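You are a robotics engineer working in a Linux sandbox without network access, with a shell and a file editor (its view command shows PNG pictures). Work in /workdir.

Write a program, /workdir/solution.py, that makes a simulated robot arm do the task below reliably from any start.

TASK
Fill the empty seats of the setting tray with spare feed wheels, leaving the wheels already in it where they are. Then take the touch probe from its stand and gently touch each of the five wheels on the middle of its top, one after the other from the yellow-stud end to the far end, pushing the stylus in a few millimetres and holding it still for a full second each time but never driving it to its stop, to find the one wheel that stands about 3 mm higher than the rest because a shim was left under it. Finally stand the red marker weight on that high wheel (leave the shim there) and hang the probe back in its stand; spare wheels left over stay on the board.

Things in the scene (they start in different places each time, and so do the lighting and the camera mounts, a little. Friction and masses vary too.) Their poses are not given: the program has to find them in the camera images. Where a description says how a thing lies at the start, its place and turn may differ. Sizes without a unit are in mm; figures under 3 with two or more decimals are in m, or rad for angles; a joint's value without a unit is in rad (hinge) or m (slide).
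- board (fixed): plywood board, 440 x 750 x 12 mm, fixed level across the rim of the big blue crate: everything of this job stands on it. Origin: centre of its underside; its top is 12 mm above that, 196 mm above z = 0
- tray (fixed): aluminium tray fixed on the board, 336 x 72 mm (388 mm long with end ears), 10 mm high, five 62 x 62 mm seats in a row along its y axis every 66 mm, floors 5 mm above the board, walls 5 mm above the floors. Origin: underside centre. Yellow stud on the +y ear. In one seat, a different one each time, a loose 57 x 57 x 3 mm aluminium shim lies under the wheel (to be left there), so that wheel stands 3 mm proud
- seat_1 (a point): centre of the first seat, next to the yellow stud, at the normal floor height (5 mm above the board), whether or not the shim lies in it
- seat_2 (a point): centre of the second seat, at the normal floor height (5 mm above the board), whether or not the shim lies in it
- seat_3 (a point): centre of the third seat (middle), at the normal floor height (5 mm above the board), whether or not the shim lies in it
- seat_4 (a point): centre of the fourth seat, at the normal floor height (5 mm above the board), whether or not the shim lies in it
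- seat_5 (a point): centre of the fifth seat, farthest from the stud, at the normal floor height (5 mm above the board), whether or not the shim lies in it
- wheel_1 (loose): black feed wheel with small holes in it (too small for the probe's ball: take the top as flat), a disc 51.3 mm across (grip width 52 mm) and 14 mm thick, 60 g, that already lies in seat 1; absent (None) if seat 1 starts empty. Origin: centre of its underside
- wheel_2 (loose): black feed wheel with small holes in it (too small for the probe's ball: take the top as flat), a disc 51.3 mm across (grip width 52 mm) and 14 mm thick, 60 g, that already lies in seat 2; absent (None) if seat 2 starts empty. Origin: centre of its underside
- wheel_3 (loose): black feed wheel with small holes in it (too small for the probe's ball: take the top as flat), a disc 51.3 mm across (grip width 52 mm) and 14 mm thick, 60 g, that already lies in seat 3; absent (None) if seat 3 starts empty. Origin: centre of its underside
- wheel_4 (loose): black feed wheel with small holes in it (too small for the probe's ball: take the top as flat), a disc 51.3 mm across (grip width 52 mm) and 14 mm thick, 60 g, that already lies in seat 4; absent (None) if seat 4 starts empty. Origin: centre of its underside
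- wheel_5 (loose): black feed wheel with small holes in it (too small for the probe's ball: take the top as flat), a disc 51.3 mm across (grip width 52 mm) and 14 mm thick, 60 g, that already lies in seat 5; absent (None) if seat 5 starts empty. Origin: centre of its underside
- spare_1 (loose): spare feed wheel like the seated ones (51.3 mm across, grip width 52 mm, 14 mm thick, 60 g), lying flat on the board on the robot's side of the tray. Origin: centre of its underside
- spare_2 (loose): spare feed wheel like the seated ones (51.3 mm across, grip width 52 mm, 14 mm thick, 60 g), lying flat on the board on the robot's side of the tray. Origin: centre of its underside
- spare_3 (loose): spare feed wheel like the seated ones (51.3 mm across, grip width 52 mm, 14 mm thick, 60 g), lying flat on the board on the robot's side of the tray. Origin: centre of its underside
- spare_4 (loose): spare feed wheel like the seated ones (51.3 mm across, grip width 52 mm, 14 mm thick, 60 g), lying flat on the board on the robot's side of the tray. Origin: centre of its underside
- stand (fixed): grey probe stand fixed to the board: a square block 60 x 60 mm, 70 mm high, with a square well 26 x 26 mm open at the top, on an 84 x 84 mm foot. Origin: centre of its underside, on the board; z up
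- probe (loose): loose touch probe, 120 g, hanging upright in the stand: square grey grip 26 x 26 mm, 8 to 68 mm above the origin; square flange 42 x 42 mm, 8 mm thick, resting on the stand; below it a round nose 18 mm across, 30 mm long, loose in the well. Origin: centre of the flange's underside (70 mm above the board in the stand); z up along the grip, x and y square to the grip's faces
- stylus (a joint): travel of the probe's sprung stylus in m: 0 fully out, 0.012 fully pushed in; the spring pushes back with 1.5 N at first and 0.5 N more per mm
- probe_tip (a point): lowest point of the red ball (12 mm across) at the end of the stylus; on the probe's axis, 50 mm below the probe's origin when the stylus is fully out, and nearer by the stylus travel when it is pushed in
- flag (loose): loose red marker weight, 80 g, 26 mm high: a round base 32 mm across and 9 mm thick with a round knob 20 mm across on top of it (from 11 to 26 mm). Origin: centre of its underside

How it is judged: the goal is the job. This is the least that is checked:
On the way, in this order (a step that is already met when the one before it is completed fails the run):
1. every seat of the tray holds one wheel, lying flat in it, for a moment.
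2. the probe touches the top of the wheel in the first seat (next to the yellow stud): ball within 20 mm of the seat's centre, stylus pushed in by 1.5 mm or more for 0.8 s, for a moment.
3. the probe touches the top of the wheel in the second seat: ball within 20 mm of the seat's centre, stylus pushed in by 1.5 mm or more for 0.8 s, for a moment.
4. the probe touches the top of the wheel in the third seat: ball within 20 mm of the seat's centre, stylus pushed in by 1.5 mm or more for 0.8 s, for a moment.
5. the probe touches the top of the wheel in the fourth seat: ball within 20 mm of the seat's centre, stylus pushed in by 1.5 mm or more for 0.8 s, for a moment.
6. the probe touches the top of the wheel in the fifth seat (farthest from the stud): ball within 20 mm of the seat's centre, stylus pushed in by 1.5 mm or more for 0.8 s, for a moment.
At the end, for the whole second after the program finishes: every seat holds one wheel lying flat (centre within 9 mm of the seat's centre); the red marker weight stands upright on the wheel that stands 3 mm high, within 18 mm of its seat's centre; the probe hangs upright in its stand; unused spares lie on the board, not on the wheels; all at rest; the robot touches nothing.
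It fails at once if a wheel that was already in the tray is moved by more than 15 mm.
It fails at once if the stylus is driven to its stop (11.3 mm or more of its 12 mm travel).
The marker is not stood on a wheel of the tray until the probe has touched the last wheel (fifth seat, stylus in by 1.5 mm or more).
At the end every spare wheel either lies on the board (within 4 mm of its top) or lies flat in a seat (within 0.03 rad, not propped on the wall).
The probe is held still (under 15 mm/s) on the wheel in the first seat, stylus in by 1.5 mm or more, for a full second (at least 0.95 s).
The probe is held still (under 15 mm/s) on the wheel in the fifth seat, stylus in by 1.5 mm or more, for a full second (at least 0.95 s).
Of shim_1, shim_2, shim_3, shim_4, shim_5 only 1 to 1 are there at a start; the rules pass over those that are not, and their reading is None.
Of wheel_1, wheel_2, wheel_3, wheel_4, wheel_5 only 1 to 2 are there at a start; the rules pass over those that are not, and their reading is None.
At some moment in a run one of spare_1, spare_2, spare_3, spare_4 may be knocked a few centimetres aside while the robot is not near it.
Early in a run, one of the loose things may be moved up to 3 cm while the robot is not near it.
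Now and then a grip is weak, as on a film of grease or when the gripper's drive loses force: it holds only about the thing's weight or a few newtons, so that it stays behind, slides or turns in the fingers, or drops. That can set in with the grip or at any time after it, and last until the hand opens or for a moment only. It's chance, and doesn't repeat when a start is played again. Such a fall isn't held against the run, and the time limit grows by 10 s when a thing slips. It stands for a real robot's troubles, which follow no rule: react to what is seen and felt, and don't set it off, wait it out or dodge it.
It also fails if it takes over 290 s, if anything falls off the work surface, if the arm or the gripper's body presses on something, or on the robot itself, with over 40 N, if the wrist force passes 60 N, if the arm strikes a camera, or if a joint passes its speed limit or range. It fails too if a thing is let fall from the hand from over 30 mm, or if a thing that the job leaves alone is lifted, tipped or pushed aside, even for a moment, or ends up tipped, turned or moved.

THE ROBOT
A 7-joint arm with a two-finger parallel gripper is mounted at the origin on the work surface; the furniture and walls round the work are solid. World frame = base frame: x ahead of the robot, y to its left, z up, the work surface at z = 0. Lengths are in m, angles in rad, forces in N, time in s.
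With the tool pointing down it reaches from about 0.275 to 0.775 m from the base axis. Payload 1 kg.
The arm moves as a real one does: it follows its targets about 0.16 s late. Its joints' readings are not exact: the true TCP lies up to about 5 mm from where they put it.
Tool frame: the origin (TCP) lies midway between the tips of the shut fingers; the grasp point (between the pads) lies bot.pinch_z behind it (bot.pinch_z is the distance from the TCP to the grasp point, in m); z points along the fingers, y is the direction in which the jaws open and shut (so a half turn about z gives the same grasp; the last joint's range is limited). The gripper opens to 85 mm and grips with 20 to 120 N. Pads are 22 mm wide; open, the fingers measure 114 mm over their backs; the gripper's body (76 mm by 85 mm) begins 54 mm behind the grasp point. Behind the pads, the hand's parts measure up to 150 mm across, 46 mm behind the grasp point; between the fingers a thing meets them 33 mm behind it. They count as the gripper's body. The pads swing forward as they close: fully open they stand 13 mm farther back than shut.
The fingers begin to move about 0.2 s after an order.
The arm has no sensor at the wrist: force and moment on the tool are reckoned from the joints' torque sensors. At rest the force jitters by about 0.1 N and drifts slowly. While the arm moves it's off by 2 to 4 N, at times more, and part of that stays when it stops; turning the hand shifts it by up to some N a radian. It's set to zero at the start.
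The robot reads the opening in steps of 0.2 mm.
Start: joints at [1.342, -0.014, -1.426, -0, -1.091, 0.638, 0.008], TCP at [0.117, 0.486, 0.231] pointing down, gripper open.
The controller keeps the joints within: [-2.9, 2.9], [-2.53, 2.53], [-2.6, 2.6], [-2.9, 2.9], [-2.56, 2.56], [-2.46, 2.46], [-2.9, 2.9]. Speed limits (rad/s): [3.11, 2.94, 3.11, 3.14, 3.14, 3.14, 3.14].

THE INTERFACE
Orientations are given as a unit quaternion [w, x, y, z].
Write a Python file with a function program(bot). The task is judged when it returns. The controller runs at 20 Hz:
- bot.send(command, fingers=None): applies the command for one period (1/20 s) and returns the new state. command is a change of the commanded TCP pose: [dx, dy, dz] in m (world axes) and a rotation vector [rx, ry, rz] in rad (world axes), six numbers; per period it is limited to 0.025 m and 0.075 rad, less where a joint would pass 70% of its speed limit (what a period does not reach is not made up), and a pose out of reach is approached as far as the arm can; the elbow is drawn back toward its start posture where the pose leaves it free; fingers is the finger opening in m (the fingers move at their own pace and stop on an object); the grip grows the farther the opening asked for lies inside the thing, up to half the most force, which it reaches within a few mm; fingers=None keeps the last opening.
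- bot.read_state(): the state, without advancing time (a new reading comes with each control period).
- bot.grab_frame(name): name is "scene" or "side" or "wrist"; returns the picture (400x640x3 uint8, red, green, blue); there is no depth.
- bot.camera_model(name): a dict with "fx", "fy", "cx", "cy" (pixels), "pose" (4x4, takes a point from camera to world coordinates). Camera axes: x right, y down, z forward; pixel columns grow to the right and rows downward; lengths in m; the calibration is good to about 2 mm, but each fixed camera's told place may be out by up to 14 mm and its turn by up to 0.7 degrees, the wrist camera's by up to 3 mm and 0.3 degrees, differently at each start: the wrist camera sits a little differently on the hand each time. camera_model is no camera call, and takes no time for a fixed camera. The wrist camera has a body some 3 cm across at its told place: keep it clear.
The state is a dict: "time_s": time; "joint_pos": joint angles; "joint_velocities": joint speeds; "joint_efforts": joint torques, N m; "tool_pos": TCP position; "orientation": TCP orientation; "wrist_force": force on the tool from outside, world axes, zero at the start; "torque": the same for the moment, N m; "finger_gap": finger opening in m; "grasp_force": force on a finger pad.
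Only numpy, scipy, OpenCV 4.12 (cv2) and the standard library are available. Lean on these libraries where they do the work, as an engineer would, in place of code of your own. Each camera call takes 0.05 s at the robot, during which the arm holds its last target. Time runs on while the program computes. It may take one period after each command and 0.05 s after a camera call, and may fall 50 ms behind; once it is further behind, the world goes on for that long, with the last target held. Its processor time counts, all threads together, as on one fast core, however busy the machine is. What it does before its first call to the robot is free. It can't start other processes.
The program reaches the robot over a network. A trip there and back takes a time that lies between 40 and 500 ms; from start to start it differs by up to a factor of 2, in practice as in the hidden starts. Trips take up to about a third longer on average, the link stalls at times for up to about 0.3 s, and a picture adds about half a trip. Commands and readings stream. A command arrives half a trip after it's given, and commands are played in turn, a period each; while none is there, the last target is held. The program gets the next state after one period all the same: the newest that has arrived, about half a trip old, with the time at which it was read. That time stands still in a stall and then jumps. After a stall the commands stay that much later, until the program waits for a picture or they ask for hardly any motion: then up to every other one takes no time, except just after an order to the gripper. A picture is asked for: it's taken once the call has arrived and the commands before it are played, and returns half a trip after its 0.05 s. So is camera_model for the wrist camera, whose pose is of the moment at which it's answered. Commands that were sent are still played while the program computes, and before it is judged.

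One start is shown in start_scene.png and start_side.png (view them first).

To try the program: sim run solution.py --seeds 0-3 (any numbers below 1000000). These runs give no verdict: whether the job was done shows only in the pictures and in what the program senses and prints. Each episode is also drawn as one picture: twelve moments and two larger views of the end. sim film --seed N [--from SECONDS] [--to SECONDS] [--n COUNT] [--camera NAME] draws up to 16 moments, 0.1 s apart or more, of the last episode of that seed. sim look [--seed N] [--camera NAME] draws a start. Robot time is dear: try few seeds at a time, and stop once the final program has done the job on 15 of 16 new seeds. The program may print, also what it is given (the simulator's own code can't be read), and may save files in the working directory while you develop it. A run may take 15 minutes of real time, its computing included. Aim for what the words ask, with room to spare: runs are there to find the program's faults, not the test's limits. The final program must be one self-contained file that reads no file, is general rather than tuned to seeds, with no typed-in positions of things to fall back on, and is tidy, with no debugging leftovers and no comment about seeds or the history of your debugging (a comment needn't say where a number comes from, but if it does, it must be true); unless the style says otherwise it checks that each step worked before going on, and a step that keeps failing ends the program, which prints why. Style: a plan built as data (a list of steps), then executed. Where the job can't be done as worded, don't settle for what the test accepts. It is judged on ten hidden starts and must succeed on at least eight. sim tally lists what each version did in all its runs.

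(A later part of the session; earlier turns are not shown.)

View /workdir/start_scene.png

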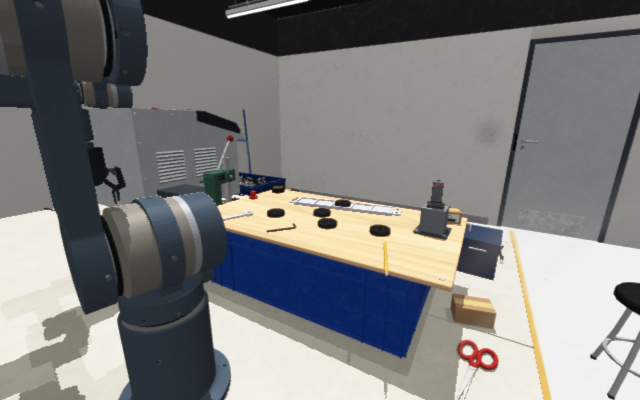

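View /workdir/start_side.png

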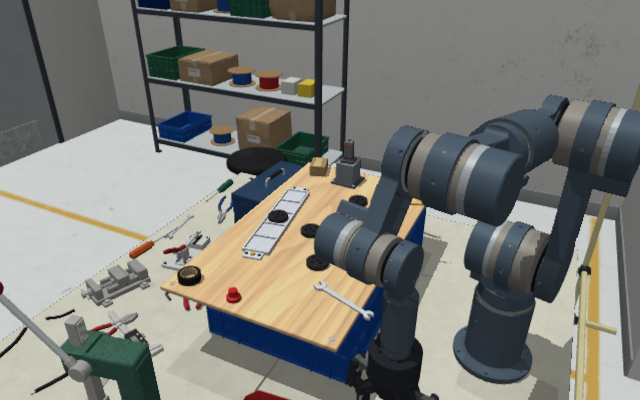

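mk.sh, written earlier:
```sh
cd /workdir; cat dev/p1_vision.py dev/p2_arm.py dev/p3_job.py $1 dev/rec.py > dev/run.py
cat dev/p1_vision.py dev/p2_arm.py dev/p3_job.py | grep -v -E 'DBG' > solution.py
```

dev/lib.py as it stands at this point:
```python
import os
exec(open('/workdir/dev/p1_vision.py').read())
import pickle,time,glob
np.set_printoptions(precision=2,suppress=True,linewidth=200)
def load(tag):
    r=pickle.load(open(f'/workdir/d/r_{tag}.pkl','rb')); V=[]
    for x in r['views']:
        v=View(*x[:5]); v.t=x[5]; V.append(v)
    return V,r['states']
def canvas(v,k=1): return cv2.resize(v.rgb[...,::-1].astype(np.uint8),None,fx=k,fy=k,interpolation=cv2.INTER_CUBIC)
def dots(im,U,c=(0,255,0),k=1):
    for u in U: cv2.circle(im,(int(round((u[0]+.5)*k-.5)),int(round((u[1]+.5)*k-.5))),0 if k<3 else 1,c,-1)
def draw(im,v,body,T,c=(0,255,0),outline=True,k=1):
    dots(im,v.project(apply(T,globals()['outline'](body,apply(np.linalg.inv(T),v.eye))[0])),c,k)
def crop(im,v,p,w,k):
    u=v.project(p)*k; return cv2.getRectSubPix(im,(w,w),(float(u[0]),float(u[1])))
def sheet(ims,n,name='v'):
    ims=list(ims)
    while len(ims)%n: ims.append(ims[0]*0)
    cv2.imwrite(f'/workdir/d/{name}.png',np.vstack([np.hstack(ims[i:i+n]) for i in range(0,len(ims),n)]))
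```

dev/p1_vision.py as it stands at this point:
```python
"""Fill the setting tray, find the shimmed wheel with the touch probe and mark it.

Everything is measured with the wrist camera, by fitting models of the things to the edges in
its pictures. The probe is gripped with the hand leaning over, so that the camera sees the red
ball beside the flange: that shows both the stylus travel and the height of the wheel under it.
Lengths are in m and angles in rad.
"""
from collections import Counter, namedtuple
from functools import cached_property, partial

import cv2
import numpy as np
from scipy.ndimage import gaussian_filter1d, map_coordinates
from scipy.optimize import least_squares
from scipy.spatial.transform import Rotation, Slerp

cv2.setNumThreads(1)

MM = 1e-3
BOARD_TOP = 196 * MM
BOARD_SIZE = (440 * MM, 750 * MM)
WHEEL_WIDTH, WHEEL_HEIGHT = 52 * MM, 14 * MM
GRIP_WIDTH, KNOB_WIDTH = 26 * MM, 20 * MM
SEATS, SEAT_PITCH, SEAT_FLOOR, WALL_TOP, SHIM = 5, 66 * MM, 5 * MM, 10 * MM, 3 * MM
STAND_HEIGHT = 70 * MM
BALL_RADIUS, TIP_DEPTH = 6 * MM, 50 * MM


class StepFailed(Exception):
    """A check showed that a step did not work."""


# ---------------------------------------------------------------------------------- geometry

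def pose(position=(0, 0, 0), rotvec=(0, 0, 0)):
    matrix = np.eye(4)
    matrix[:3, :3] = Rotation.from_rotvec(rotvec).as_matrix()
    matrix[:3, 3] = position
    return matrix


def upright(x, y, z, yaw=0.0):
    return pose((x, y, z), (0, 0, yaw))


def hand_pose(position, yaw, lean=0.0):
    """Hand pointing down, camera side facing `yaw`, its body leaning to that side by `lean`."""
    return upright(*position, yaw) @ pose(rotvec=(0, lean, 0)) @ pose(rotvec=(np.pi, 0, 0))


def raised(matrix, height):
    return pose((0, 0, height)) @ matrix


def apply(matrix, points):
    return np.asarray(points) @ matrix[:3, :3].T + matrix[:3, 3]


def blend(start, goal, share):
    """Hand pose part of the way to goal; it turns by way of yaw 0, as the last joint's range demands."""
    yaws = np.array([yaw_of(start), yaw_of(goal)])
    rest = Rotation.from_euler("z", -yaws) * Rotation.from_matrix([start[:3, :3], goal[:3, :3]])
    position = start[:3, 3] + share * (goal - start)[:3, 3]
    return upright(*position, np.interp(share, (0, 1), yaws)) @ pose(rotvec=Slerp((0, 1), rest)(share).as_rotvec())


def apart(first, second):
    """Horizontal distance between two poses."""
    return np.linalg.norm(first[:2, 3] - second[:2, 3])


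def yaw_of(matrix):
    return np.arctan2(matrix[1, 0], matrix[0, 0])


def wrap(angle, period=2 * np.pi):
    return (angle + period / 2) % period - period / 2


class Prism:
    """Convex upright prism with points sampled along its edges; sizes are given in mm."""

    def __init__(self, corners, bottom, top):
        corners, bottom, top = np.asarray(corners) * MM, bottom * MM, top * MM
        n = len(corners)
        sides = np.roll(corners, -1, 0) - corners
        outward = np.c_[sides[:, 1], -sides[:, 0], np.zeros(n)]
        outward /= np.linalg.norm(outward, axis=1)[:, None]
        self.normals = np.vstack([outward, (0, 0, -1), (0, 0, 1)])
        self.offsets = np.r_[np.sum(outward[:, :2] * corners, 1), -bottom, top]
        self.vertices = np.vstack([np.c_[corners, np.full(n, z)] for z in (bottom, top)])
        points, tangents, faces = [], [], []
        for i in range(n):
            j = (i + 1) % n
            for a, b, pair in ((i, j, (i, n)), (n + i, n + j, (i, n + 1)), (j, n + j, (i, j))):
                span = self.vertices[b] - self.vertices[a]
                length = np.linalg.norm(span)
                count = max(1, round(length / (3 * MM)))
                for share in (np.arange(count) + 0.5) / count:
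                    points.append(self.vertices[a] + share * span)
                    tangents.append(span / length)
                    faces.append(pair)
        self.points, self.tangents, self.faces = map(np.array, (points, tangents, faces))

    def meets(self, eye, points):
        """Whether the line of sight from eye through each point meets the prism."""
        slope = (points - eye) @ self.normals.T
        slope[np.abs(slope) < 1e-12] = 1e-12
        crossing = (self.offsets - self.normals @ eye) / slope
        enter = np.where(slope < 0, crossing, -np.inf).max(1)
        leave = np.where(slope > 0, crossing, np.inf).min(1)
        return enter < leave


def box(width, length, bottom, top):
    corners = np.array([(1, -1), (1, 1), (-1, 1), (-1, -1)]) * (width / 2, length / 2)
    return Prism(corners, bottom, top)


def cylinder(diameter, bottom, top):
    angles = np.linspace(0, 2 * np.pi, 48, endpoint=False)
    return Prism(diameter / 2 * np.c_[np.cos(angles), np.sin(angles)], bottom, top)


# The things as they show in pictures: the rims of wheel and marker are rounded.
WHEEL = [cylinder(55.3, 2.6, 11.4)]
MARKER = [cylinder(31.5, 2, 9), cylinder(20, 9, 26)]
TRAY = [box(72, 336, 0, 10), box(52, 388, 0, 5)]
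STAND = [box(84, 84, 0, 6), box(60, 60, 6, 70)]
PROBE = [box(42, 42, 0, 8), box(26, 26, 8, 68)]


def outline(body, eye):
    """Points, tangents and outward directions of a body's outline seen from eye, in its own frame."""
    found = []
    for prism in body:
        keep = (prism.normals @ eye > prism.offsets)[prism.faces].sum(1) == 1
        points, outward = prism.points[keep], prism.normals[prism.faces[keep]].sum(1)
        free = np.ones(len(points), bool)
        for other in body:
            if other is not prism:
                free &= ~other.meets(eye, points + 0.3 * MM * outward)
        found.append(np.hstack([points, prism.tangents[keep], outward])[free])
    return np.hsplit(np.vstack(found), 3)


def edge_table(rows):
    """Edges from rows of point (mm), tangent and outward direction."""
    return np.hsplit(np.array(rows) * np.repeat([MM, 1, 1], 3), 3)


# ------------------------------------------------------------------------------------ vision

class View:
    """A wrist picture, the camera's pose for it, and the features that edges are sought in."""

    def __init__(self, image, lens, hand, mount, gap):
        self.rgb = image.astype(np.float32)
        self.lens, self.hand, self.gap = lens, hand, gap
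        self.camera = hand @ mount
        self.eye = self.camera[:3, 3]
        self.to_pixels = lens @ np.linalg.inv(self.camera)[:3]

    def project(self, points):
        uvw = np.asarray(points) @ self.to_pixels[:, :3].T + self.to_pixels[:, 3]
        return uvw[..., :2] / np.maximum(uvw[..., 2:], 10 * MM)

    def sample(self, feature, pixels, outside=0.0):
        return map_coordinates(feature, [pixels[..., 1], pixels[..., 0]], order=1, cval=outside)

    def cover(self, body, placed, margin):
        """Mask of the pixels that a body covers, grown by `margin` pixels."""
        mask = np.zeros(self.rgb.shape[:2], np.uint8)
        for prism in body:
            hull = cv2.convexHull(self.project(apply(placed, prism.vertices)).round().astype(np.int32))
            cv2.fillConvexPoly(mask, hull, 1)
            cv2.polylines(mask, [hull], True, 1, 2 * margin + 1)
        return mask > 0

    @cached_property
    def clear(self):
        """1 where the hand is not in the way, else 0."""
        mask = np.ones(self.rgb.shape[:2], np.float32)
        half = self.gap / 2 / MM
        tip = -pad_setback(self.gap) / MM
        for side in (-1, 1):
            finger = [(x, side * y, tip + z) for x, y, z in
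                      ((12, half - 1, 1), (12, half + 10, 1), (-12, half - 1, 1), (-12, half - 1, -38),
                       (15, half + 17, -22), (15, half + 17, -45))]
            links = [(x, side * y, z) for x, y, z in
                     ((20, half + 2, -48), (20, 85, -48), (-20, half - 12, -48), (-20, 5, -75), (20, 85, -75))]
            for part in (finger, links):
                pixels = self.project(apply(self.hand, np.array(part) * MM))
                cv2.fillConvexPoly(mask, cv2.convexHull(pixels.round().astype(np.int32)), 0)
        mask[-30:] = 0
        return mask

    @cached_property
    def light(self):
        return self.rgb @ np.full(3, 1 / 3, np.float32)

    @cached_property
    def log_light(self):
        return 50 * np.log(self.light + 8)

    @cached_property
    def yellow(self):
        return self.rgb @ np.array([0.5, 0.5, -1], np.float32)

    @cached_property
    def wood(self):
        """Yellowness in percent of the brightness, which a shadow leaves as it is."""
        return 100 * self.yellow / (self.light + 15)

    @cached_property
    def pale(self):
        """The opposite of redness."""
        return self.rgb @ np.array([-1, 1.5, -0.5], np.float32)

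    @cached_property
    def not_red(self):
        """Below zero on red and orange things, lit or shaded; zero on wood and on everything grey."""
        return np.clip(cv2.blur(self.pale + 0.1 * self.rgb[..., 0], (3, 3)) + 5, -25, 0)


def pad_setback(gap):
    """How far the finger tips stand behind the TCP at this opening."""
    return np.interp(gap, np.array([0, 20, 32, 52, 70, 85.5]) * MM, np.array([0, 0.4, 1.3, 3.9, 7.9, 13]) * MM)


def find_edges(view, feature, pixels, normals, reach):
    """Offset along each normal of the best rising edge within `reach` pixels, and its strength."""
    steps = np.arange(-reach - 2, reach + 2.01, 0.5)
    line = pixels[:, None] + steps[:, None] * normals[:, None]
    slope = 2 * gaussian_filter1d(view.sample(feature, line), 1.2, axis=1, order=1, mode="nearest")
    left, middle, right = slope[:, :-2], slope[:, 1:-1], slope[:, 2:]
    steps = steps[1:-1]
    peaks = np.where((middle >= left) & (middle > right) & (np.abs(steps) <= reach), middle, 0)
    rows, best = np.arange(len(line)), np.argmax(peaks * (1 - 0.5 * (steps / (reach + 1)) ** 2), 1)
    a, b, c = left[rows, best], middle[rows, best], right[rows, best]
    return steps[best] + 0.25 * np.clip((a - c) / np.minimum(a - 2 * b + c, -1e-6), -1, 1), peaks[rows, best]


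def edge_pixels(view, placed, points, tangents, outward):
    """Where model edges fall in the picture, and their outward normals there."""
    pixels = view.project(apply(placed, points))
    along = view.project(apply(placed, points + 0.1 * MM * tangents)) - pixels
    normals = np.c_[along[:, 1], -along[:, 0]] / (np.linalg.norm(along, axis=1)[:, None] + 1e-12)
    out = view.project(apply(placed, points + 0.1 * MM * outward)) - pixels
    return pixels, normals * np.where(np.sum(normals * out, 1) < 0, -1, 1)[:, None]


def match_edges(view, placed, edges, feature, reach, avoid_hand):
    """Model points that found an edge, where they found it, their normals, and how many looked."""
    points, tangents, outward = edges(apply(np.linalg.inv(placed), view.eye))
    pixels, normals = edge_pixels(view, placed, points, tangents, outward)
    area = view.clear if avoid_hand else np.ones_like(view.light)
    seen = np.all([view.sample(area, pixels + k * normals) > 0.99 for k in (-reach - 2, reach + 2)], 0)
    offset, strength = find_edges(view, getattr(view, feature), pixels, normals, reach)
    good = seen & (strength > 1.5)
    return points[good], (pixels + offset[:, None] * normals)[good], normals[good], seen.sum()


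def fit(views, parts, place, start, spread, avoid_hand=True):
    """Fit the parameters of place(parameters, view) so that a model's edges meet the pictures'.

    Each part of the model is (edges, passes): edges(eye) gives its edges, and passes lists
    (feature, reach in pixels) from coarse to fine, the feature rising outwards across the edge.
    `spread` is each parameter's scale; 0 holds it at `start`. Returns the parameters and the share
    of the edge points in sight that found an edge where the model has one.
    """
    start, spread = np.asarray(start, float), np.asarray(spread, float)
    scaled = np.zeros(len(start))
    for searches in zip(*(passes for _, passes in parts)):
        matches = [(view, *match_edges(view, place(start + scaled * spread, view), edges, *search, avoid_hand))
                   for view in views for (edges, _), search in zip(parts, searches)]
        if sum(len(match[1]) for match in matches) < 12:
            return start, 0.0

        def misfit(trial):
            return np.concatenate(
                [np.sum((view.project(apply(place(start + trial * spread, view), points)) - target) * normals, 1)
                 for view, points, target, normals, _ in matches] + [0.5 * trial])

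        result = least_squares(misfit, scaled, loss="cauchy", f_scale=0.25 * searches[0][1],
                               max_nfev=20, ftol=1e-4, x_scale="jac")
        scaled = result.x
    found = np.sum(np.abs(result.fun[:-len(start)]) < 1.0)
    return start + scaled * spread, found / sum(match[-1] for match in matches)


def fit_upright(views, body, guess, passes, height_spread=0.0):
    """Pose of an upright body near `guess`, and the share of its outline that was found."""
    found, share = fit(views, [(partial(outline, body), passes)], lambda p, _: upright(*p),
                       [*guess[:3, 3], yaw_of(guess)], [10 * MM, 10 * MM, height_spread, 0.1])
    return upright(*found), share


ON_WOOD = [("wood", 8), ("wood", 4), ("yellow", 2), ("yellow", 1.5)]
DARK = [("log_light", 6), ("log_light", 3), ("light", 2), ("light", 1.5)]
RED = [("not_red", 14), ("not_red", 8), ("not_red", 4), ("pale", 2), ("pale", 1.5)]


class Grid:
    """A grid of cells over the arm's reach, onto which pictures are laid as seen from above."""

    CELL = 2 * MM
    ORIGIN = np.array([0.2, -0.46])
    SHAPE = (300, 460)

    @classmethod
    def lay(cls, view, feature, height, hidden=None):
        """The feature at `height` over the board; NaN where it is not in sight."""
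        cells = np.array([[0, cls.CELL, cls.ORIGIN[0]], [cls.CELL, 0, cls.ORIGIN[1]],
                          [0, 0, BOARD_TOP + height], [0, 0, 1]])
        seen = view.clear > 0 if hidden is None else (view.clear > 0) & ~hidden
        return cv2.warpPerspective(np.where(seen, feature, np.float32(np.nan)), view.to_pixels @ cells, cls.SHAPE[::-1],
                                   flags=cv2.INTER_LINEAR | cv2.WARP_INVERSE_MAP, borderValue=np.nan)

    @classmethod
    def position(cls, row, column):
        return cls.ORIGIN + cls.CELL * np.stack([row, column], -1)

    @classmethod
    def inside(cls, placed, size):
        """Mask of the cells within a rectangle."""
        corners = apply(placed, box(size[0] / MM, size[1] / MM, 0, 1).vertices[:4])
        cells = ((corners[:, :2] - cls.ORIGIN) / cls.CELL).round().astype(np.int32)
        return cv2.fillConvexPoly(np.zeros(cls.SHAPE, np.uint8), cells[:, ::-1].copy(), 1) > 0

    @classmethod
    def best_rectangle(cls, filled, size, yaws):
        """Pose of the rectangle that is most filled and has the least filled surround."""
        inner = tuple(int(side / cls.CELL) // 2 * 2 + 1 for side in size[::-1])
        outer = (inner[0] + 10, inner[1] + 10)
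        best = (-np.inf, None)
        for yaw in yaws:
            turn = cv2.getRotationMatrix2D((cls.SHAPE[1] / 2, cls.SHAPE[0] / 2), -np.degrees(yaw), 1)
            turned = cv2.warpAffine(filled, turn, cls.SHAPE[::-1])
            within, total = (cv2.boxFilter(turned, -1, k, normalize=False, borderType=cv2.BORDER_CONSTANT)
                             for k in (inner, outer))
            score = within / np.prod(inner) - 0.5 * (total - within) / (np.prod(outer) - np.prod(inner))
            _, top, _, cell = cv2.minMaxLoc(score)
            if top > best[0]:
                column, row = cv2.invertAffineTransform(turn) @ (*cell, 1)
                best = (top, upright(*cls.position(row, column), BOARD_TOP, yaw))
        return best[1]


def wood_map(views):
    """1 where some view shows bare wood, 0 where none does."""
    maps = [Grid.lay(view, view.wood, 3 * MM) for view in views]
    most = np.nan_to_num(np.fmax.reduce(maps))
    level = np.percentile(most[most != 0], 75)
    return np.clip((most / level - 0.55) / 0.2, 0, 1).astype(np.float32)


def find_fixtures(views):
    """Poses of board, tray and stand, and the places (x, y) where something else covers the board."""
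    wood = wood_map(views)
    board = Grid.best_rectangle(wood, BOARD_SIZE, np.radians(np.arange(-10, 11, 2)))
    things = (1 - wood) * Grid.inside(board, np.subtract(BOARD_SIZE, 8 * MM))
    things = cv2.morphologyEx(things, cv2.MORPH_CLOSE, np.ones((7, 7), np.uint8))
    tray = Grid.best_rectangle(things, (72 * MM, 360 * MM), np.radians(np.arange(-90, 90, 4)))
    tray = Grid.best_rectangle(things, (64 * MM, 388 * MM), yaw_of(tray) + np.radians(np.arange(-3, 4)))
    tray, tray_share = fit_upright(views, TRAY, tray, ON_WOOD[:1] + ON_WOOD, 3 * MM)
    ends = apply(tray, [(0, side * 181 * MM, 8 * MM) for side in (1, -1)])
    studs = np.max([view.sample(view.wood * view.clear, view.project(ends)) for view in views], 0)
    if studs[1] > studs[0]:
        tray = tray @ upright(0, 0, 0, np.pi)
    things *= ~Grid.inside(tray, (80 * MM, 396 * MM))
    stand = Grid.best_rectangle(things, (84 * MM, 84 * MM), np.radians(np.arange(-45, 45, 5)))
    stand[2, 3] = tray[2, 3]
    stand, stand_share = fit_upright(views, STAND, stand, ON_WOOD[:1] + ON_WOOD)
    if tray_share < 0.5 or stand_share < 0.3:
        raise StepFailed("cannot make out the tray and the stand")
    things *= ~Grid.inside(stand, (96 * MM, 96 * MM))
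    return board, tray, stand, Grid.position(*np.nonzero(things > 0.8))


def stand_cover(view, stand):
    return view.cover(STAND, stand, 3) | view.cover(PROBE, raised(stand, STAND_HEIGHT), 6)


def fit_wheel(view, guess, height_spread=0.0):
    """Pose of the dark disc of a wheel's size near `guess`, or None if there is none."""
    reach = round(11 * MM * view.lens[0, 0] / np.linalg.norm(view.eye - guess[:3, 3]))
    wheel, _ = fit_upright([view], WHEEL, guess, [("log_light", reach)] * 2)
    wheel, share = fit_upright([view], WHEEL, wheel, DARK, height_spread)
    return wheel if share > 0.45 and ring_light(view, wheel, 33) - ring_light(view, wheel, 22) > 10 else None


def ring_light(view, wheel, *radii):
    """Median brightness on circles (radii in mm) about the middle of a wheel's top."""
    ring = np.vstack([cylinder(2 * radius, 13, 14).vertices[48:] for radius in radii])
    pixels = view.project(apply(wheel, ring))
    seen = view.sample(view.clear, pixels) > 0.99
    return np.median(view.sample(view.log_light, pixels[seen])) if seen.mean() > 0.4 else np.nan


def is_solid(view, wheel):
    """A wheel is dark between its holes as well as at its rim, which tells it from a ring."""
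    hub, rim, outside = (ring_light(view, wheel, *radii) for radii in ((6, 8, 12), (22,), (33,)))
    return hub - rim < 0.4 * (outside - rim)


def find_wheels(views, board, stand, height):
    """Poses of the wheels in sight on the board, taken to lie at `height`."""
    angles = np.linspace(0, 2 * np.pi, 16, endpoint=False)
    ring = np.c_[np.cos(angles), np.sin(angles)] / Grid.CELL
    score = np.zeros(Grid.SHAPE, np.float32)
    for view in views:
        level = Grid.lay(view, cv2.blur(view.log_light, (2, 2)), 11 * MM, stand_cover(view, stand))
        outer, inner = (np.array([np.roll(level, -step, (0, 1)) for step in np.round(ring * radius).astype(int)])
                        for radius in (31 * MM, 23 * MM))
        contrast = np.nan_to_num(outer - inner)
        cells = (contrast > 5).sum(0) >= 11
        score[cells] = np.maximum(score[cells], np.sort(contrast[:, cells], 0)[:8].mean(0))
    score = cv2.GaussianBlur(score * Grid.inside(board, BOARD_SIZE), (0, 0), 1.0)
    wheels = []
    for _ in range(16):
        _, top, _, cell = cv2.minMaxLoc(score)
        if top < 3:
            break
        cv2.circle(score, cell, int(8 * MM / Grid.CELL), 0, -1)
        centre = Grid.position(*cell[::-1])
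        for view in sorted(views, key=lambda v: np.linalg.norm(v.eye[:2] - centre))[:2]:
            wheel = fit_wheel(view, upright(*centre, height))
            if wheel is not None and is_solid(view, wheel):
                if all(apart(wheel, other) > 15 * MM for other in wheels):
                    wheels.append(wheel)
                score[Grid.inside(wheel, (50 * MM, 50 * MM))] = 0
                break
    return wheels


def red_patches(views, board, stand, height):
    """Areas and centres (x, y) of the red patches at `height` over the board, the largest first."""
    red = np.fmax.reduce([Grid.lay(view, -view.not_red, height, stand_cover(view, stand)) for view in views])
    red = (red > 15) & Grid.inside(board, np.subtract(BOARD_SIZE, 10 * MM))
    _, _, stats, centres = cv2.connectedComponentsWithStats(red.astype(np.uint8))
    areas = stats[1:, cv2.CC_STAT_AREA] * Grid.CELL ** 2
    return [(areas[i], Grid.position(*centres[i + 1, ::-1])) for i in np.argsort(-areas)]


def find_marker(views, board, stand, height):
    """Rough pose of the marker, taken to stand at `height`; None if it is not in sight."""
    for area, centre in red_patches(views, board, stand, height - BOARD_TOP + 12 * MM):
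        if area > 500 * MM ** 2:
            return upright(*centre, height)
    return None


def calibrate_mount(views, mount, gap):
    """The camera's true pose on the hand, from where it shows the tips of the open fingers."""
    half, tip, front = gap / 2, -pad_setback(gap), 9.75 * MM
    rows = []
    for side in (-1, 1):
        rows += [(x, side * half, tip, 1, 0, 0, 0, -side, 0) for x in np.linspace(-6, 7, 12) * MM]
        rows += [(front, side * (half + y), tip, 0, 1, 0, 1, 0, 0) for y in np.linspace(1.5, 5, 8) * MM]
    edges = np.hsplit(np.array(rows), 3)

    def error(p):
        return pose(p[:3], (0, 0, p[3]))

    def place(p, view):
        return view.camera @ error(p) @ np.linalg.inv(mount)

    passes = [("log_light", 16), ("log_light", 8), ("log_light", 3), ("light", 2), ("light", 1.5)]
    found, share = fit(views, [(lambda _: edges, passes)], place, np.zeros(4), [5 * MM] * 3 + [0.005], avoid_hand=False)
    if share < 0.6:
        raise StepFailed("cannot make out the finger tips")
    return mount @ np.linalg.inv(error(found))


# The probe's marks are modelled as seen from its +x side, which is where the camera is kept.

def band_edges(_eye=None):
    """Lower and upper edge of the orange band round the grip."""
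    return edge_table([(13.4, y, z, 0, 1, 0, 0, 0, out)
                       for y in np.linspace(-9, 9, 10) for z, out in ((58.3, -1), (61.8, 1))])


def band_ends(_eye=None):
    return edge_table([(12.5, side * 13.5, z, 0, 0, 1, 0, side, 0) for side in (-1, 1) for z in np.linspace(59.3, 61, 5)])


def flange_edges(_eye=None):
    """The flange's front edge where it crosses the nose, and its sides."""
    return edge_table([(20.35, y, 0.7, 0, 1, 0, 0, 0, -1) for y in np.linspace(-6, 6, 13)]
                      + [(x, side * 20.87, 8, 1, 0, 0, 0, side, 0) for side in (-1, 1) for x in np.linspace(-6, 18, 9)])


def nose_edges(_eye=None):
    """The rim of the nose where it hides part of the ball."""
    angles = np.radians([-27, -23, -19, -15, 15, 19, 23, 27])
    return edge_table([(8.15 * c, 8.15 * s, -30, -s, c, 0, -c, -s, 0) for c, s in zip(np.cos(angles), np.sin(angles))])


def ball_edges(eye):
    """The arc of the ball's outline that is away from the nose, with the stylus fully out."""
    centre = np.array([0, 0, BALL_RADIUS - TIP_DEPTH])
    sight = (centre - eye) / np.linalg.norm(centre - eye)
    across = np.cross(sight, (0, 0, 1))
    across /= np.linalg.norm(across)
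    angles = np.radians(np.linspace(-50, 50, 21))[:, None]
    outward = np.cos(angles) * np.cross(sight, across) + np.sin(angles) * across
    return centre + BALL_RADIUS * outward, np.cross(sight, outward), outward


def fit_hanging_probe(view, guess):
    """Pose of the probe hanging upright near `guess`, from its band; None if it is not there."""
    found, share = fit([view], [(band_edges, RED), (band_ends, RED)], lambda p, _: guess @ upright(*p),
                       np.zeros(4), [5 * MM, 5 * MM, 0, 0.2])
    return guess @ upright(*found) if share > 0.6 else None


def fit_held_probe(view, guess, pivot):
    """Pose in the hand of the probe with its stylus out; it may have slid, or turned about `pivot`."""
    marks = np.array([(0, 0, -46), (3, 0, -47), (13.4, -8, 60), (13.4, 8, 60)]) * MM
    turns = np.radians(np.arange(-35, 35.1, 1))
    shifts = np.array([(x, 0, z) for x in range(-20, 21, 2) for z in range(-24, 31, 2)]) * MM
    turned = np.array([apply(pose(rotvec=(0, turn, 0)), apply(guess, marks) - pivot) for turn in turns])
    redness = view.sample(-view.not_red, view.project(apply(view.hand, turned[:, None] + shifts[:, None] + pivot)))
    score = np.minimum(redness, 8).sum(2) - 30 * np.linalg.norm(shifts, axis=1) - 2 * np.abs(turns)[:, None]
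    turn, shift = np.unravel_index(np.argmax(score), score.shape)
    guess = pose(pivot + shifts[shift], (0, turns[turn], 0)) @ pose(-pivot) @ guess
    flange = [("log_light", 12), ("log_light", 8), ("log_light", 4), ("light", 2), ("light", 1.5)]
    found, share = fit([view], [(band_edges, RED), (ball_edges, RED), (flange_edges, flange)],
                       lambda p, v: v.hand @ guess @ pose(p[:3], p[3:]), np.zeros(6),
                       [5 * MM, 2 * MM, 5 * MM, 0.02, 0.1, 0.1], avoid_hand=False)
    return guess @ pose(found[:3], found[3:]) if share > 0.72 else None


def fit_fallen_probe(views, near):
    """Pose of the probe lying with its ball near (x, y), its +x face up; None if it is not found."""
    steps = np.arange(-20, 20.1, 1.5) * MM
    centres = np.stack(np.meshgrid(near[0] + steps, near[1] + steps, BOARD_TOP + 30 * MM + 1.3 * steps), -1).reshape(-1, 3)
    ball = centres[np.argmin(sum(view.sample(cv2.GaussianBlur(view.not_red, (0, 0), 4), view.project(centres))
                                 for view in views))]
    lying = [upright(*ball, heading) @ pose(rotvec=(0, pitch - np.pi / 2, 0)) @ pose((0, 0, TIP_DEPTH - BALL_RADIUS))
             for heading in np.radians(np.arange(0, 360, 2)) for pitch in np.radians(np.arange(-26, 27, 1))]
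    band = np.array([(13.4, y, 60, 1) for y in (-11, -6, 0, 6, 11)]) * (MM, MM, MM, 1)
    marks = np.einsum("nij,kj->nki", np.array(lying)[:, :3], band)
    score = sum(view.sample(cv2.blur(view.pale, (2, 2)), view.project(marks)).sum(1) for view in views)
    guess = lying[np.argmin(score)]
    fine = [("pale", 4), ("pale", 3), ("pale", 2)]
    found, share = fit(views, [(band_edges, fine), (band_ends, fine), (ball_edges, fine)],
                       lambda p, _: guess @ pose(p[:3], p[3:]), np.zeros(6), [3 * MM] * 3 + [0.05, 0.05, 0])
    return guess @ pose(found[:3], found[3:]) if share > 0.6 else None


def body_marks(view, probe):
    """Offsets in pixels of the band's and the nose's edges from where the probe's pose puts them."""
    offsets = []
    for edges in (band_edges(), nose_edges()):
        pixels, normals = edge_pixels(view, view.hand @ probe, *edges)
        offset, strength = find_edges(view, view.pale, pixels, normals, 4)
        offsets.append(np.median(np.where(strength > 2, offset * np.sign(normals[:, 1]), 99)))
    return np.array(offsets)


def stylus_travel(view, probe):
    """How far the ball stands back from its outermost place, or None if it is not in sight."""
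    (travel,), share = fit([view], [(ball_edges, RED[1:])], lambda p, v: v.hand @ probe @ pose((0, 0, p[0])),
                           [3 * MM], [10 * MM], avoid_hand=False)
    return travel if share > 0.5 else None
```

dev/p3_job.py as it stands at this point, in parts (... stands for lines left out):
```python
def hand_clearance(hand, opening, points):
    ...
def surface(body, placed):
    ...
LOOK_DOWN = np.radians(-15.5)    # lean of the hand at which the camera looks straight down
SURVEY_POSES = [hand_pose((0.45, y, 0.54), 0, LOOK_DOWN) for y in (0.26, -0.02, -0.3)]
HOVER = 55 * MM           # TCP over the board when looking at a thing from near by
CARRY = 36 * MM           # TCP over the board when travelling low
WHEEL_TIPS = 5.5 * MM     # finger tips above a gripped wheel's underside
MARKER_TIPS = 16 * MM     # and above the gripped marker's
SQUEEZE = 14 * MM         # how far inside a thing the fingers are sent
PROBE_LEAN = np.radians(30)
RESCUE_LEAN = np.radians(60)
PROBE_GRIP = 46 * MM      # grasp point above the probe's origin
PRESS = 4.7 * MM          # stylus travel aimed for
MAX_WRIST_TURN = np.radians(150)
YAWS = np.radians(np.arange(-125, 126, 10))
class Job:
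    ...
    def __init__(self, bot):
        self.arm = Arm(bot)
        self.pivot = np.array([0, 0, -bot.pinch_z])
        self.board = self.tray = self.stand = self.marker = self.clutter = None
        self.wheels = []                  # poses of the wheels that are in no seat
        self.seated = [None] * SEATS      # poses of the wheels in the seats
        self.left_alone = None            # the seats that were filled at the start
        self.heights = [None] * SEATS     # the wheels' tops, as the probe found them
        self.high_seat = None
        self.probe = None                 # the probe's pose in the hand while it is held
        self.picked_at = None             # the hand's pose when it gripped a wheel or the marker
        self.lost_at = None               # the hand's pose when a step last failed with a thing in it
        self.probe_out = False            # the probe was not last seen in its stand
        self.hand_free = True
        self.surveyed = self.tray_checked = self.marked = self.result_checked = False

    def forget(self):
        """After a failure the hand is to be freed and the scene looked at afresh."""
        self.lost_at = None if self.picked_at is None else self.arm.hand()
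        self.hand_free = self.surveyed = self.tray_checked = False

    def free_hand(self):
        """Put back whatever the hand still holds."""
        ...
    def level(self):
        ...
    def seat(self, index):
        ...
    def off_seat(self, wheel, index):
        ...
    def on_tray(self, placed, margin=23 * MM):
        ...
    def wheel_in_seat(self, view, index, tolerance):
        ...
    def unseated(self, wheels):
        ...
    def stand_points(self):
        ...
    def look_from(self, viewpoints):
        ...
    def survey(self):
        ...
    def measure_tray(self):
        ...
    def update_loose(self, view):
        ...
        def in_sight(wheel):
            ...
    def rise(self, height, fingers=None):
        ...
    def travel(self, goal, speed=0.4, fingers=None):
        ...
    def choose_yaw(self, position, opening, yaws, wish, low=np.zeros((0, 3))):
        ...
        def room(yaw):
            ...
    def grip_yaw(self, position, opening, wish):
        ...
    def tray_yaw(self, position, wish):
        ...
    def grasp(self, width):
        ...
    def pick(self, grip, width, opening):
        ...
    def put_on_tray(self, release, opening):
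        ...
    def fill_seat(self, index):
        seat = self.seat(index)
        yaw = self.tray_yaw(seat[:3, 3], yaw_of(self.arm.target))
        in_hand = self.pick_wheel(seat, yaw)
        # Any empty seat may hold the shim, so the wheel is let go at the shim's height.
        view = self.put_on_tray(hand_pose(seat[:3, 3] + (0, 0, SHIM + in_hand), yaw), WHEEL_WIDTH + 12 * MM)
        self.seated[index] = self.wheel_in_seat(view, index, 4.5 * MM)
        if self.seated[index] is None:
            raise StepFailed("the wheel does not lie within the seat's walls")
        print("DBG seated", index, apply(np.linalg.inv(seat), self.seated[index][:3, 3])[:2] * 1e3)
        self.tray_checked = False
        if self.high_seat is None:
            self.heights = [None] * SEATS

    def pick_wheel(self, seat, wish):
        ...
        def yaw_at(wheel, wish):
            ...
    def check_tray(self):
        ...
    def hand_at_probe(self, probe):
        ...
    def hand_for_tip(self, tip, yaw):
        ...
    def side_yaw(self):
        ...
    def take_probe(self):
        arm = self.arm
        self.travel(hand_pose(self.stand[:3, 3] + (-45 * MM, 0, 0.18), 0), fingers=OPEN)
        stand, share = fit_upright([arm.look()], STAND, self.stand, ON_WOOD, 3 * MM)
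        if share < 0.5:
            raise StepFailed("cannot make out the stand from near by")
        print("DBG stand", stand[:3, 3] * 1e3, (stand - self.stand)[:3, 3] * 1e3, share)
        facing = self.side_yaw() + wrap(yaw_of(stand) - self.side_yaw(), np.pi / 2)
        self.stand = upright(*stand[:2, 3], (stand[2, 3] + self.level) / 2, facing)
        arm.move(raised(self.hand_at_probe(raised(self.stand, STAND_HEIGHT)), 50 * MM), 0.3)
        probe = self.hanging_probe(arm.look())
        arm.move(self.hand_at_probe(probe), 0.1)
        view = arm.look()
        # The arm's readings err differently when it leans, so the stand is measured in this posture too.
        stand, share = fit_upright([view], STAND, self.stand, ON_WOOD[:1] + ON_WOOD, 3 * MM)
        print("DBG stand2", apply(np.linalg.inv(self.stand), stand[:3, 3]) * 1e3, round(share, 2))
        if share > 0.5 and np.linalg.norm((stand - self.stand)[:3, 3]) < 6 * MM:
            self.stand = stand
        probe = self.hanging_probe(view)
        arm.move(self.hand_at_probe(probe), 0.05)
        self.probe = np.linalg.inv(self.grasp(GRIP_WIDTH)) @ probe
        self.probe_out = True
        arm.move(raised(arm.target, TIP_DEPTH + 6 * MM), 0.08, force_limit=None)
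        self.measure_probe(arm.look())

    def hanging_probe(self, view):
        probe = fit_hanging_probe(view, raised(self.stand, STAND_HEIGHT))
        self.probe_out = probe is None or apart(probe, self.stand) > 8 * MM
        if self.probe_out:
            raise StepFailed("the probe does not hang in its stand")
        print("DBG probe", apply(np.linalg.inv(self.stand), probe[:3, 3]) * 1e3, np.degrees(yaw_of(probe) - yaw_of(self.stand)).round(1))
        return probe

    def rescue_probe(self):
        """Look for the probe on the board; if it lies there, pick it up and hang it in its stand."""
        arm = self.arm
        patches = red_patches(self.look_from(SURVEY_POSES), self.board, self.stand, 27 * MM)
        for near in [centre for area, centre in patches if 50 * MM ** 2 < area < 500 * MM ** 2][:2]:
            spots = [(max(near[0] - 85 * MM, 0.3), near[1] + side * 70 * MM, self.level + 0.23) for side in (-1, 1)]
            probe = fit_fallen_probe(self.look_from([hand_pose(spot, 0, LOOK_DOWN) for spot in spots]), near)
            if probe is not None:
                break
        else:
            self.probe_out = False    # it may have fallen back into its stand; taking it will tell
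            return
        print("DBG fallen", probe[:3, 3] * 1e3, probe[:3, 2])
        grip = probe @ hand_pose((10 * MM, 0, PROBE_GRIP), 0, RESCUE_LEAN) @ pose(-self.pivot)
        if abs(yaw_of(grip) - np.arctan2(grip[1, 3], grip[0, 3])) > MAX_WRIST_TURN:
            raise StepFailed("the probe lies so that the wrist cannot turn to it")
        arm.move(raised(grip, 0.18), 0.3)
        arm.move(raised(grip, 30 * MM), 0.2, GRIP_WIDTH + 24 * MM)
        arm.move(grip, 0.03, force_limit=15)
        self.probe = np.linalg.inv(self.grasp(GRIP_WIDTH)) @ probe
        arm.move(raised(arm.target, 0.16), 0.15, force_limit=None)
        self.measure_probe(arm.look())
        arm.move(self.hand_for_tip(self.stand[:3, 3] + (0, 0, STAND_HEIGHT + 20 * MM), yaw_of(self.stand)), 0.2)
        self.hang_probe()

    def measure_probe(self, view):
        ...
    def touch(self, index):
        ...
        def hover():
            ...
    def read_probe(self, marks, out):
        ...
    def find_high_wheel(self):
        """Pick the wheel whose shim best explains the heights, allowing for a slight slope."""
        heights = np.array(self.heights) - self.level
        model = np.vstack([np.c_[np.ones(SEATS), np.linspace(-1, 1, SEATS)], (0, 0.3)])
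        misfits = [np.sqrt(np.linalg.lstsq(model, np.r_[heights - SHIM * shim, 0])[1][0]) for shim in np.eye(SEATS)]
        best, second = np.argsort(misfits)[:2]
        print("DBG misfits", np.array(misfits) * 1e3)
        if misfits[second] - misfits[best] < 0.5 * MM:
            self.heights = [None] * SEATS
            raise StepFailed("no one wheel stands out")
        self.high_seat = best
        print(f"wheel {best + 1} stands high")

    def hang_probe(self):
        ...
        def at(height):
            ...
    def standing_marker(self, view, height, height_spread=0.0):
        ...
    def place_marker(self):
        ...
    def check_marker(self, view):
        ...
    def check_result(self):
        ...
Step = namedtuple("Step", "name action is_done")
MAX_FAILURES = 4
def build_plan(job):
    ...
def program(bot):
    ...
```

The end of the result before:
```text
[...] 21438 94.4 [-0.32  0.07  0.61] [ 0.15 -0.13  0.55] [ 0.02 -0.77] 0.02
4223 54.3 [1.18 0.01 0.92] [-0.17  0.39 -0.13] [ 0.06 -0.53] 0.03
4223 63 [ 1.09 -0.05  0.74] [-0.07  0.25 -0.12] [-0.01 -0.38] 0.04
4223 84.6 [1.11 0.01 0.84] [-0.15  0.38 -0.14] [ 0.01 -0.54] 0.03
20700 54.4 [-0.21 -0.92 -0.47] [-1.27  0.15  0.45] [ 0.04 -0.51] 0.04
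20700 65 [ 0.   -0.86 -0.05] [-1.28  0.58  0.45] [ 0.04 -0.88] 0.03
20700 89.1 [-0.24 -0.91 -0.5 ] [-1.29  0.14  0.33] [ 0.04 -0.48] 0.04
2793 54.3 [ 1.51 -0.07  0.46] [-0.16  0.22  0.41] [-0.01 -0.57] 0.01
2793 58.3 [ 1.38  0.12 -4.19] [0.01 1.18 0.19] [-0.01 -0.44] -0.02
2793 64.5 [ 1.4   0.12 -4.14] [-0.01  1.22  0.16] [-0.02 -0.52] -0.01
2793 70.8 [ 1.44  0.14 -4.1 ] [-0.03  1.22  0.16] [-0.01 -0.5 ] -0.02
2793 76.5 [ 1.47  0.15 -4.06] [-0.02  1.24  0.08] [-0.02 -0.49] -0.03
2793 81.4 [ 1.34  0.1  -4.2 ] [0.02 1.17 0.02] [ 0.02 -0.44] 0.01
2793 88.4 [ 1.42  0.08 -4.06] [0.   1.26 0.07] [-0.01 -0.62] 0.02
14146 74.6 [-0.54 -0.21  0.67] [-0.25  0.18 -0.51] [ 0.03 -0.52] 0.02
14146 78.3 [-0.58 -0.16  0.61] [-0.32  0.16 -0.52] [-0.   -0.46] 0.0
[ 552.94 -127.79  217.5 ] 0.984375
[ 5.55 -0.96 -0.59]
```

```bash
cd /workdir; python3 - <<'E'
s=open('dev/p1_vision.py').read()
s=s.replace("8.15 * c, 8.15 * s","8.5 * c, 8.5 * s")
open('dev/p1_vision.py','w').write(s)
s=open('dev/p3_job.py').read()
s=s.replace('''        arm.move(raised(self.hand_at_probe(raised(self.stand, STAND_HEIGHT)), 50 * MM), 0.3)
        probe = self.hanging_probe(arm.look())
        arm.move(self.hand_at_probe(probe), 0.1)
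''','''        arm.move(self.hand_at_probe(self.hanging_probe(self.look_at_stand())), 0.1)
''')
s=s.replace('''    def hanging_probe(self, view):''','''    def look_at_stand(self):
        self.arm.move(raised(self.hand_at_probe(raised(self.stand, STAND_HEIGHT)), 50 * MM), 0.3, OPEN)
        return self.arm.look()

    def hanging_probe(self, view):''')
s=s.replace('''            self.probe_out = False    # it may have fallen back into its stand; taking it will tell
''','''            self.hanging_probe(self.look_at_stand())
''').replace('"""Look for the probe on the board; if it lies there, pick it up and hang it in its stand."""','"""Pick the fallen probe up from the board and hang it in its stand, unless it fell into that."""')
s=s.replace('''        self.tray_checked = False
        if self.high_seat is None:
            self.heights = [None] * SEATS
''','''        self.tray_checked = False
''').replace('''            self.heights = [None] * SEATS
            raise StepFailed("no one''','''            raise StepFailed("no one''')
s=s.replace('''        self.hand_free = self.surveyed = self.tray_checked = False
''','''        self.hand_free = self.surveyed = self.tray_checked = False
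        if self.high_seat is None:
            self.heights = [None] * SEATS
''').replace('"""After a failure the hand is to be freed and the scene looked at afresh."""','"""After a failure the hand is to be freed, and the scene and any unfinished probing redone."""')
open('dev/p3_job.py','w').write(s)
E
cat > dev/drop.py <<'E'


_init=Job.__init__
def _i(self,bot):
    _init(self,bot); job=self
    tag=int(abs(bot.camera_model('side')['pose'][0][3])*1e6)%100000
    mode=MODES.get(tag,tag%3); st={'n':0}; print('drop mode',mode)
    class B:
        def __getattr__(s,k): return getattr(bot,k)
        def send(s,c,f=None):
            a=job.arm
            if st['n']==0 and job.probe is not None:
                d=apart(a.target,job.stand)
                if (mode==0 and d>0.13) or (mode==1 and job.heights[1] is not None and apart(a.target,job.seat(2))<0.03) or (mode==2 and job.high_seat is not None and d<0.14): st['n']=1; print('DROP',a.time)
            if 0<st['n']<10:
                f=0.032 if st['n']<9 else 0.012; st['n']+=1
            return bot.send(c,f)
    self.arm.bot=B()
Job.__init__=_i
MODES={3659:0,14146:1,21438:2,4223:1}
E
sh dev/mk.sh dev/drop.py; sim run dev/run.py --seeds 0-2 | grep -v -E "DBG (touch|grasp|release|seated|wheel|read|hover)"
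```

```text
seed 0: ran (118.03 s, 1.81 s of it while the program computed)
  peaks (forces smoothed over 0.04 s; joint_speed as a share of its limit): {'wrist_N': 14.42, 'joint_speed': 0.48}
  printed:
    tag 3659
    drop mode 0
    DBG tray 10.9 [ 601.77 -125.    197.05] 0.88 [None, None, 1.3, None, None] 4
    DBG tray 55.9 [ 601.93 -124.9   197.2 ] 0.88 [0.8, 1.2, 1.3, 0.8, 1.2] 0
    DBG stand [ 405.9  -347.88  196.14] [-0.11 -0.46 -0.36] 1.0
    DBG probe [ 0.2  0.1 70. ] 7.7
    DBG stand2 [-0.57 -0.79 -0.37] 0.86
    DBG probe [-0.97 -0.21 70.  ] 8.2
    DBG held 65.8 [1.88 0.16 1.21] [-0.18  0.15 -0.19]
    DROP 66.6667
    touch wheel 1: it fell out of the fingers (at 68 s)
    DBG fallen [468.81 -23.35 216.86] [ 0.97  0.21 -0.14]
    recover the probe: the probe lies so that the wrist cannot turn to it (at 81 s)
    DBG fallen [468.82 -23.42 216.96] [ 0.97  0.21 -0.14]
    recover the probe: the probe lies so that the wrist cannot turn to it (at 92 s)
    DBG fallen [468.86 -23.4  216.83] [ 0.97  0.21 -0.14]
    recover the probe: the probe lies so that the wrist cannot turn to it (at 104 s)
    DBG fallen [468.83 -23.39 216.97] [ 0.97  0.21 -0.14]
    recover the probe: the probe lies so that the wrist cannot turn to it (at 116 s)
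    stopping: failed 4 times to recover the probe
seed 1: ran (122.15 s, 1.82 s of it while the program computed)
  peaks (forces smoothed over 0.04 s; joint_speed as a share of its limit): {'wrist_N': 16.63, 'joint_speed': 0.47}
  printed:
    tag 14146
    drop mode 1
    DBG tray 10.6 [598.81  53.51 196.56] 0.87 [None, 2.3, None, None, None] 4
    DBG yaw -75.0 9.0
    DBG yaw -75.0 9.7
    DBG tray 50.1 [598.56  53.2  197.06] 0.88 [0.7, 2.4, 0.5, 5.6, 1.1] 0
    DBG stand [ 493.56 -321.92  196.3 ] [ 0.14  0.22 -0.01] 1.0
    DBG probe [ 0.33  0.62 70.  ] 5.4
    DBG stand2 [-0.31 -0.08 -0.58] 0.88
    DBG probe [-1.34  0.36 70.  ] 5.1
    DBG held 60.6 [ 2.45 -0.28  1.46] [-0.26  0.12  0.25]
    DBG held 64.7 [ 0.1  -0.03  0.09] [ 0.04  0.04 -0.07]
    wheel 1: top 18.6 mm over the board, stylus in 4.4 mm
    wheel 2: top 18.3 mm over the board, stylus in 4.9 mm
    DROP 75.275
    touch wheel 3: it fell out of the fingers (at 76 s)
    DBG fallen [543.34 -34.24 217.74] [ 0.82 -0.57  0.02]
    recover the probe: the probe lies so that the wrist cannot turn to it (at 89 s)
    DBG fallen [543.36 -34.25 217.66] [ 0.82 -0.57  0.03]
    recover the probe: the probe lies so that the wrist cannot turn to it (at 99 s)
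    DBG fallen [543.42 -34.29 217.56] [ 0.82 -0.57  0.02]
    recover the probe: the probe lies so that the wrist cannot turn to it (at 110 s)
    DBG fallen [543.36 -34.31 217.68] [ 0.82 -0.57  0.02]
    recover the probe: the probe lies so that the wrist cannot turn to it (at 120 s)
    stopping: failed 4 times to recover the probe
seed 2: ran (150.24 s, 2.08 s of it while the program computed)
  peaks (forces smoothed over 0.04 s; joint_speed as a share of its limit): {'wrist_N': 15.93, 'joint_speed': 0.48}
  printed:
    tag 21438
    drop mode 2
    DBG tray 10.9 [616.12 -51.53 196.7 ] 0.88 [2.1, None, None, None, None] 4
    DBG tray 52.6 [616.38 -50.96 196.97] 0.89 [2.1, 0.8, 0.9, 0.9, 1.7] 0
    DBG stand [559.71 196.98 196.55] [-0.87  0.44 -0.54] 1.0
    DBG probe [ 1.12 -0.68 70.  ] 3.4
    DBG stand2 [-0.69 -0.88 -1.57] 0.88
    DBG probe [-1.4  -0.84 70.  ] 3.8
    DBG held 63.1 [2.05 0.18 1.29] [ 0.03 -0.27  0.49]
    DBG held 64.8 [0.15 0.05 0.2 ] [-0.13  0.17 -0.46]
    wheel 1: top 18.3 mm over the board, stylus in 4.4 mm
    wheel 2: top 18.0 mm over the board, stylus in 4.3 mm
    wheel 3: top 18.1 mm over the board, stylus in 4.3 mm
    wheel 4: top 17.9 mm over the board, stylus in 4.2 mm
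    wheel 5: top 21.0 mm over the board, stylus in 5.7 mm
    DBG misfits [1.99 3.33 3.86 4.22 0.15]
    wheel 5 stands high
    DBG held 93.3 [-0.13  0.08 -0.22] [-0.04 -0.19  0.17]
    DROP 94.6167
    hang the probe back: it fell out of the fingers (at 95 s)
    DBG fallen [527.37  66.37 218.19] [-0.74  0.65 -0.18]
    DBG held 115.2 [ 1.3   0.54 -0.  ] [0.1  2.06 0.02]
    DBG held 118.5 [ 0.19  0.49 -0.06] [-0.62 -0.03  0.47]
    DBG held 119.5 [0.   0.04 0.  ] [-0.11  0.   -0.05]
    DBG hang [-1.62 -1.13 -0.73]
    DBG probe [-2.78 -0.33 70.  ] 1.1
    DBG tray 135.7 [616.13 -51.54 196.71] 0.89 [1.6, 0.6, 5.7, 0.7, 1.8] 0
    DBG tray 136.2 [616.05 -51.74 196.91] 0.88 [1.7, 0.7, 5.8, 0.7, 1.8] 0
    DBG marker [ 566.53 -383.93  193.95] -3.0 1.0
    DBG marker [ 589.91 -181.71  217.96] 0.0 1.0
    DBG tray 148.5 [616.33 -51.71 197.01] 0.88 [1.6, 0.7, 5.7, 0.7, 1.8] 0
    DBG marker [ 590.21 -182.52  217.96] 0.0 0.98
    done at 149 s
seed 0 drawn, picture: /workdir/pics/film_28_0.png
seed 1 drawn, picture: /workdir/pics/film_28_1.png
seed 2 drawn, picture: /workdir/pics/film_28_2.png
3 run
```

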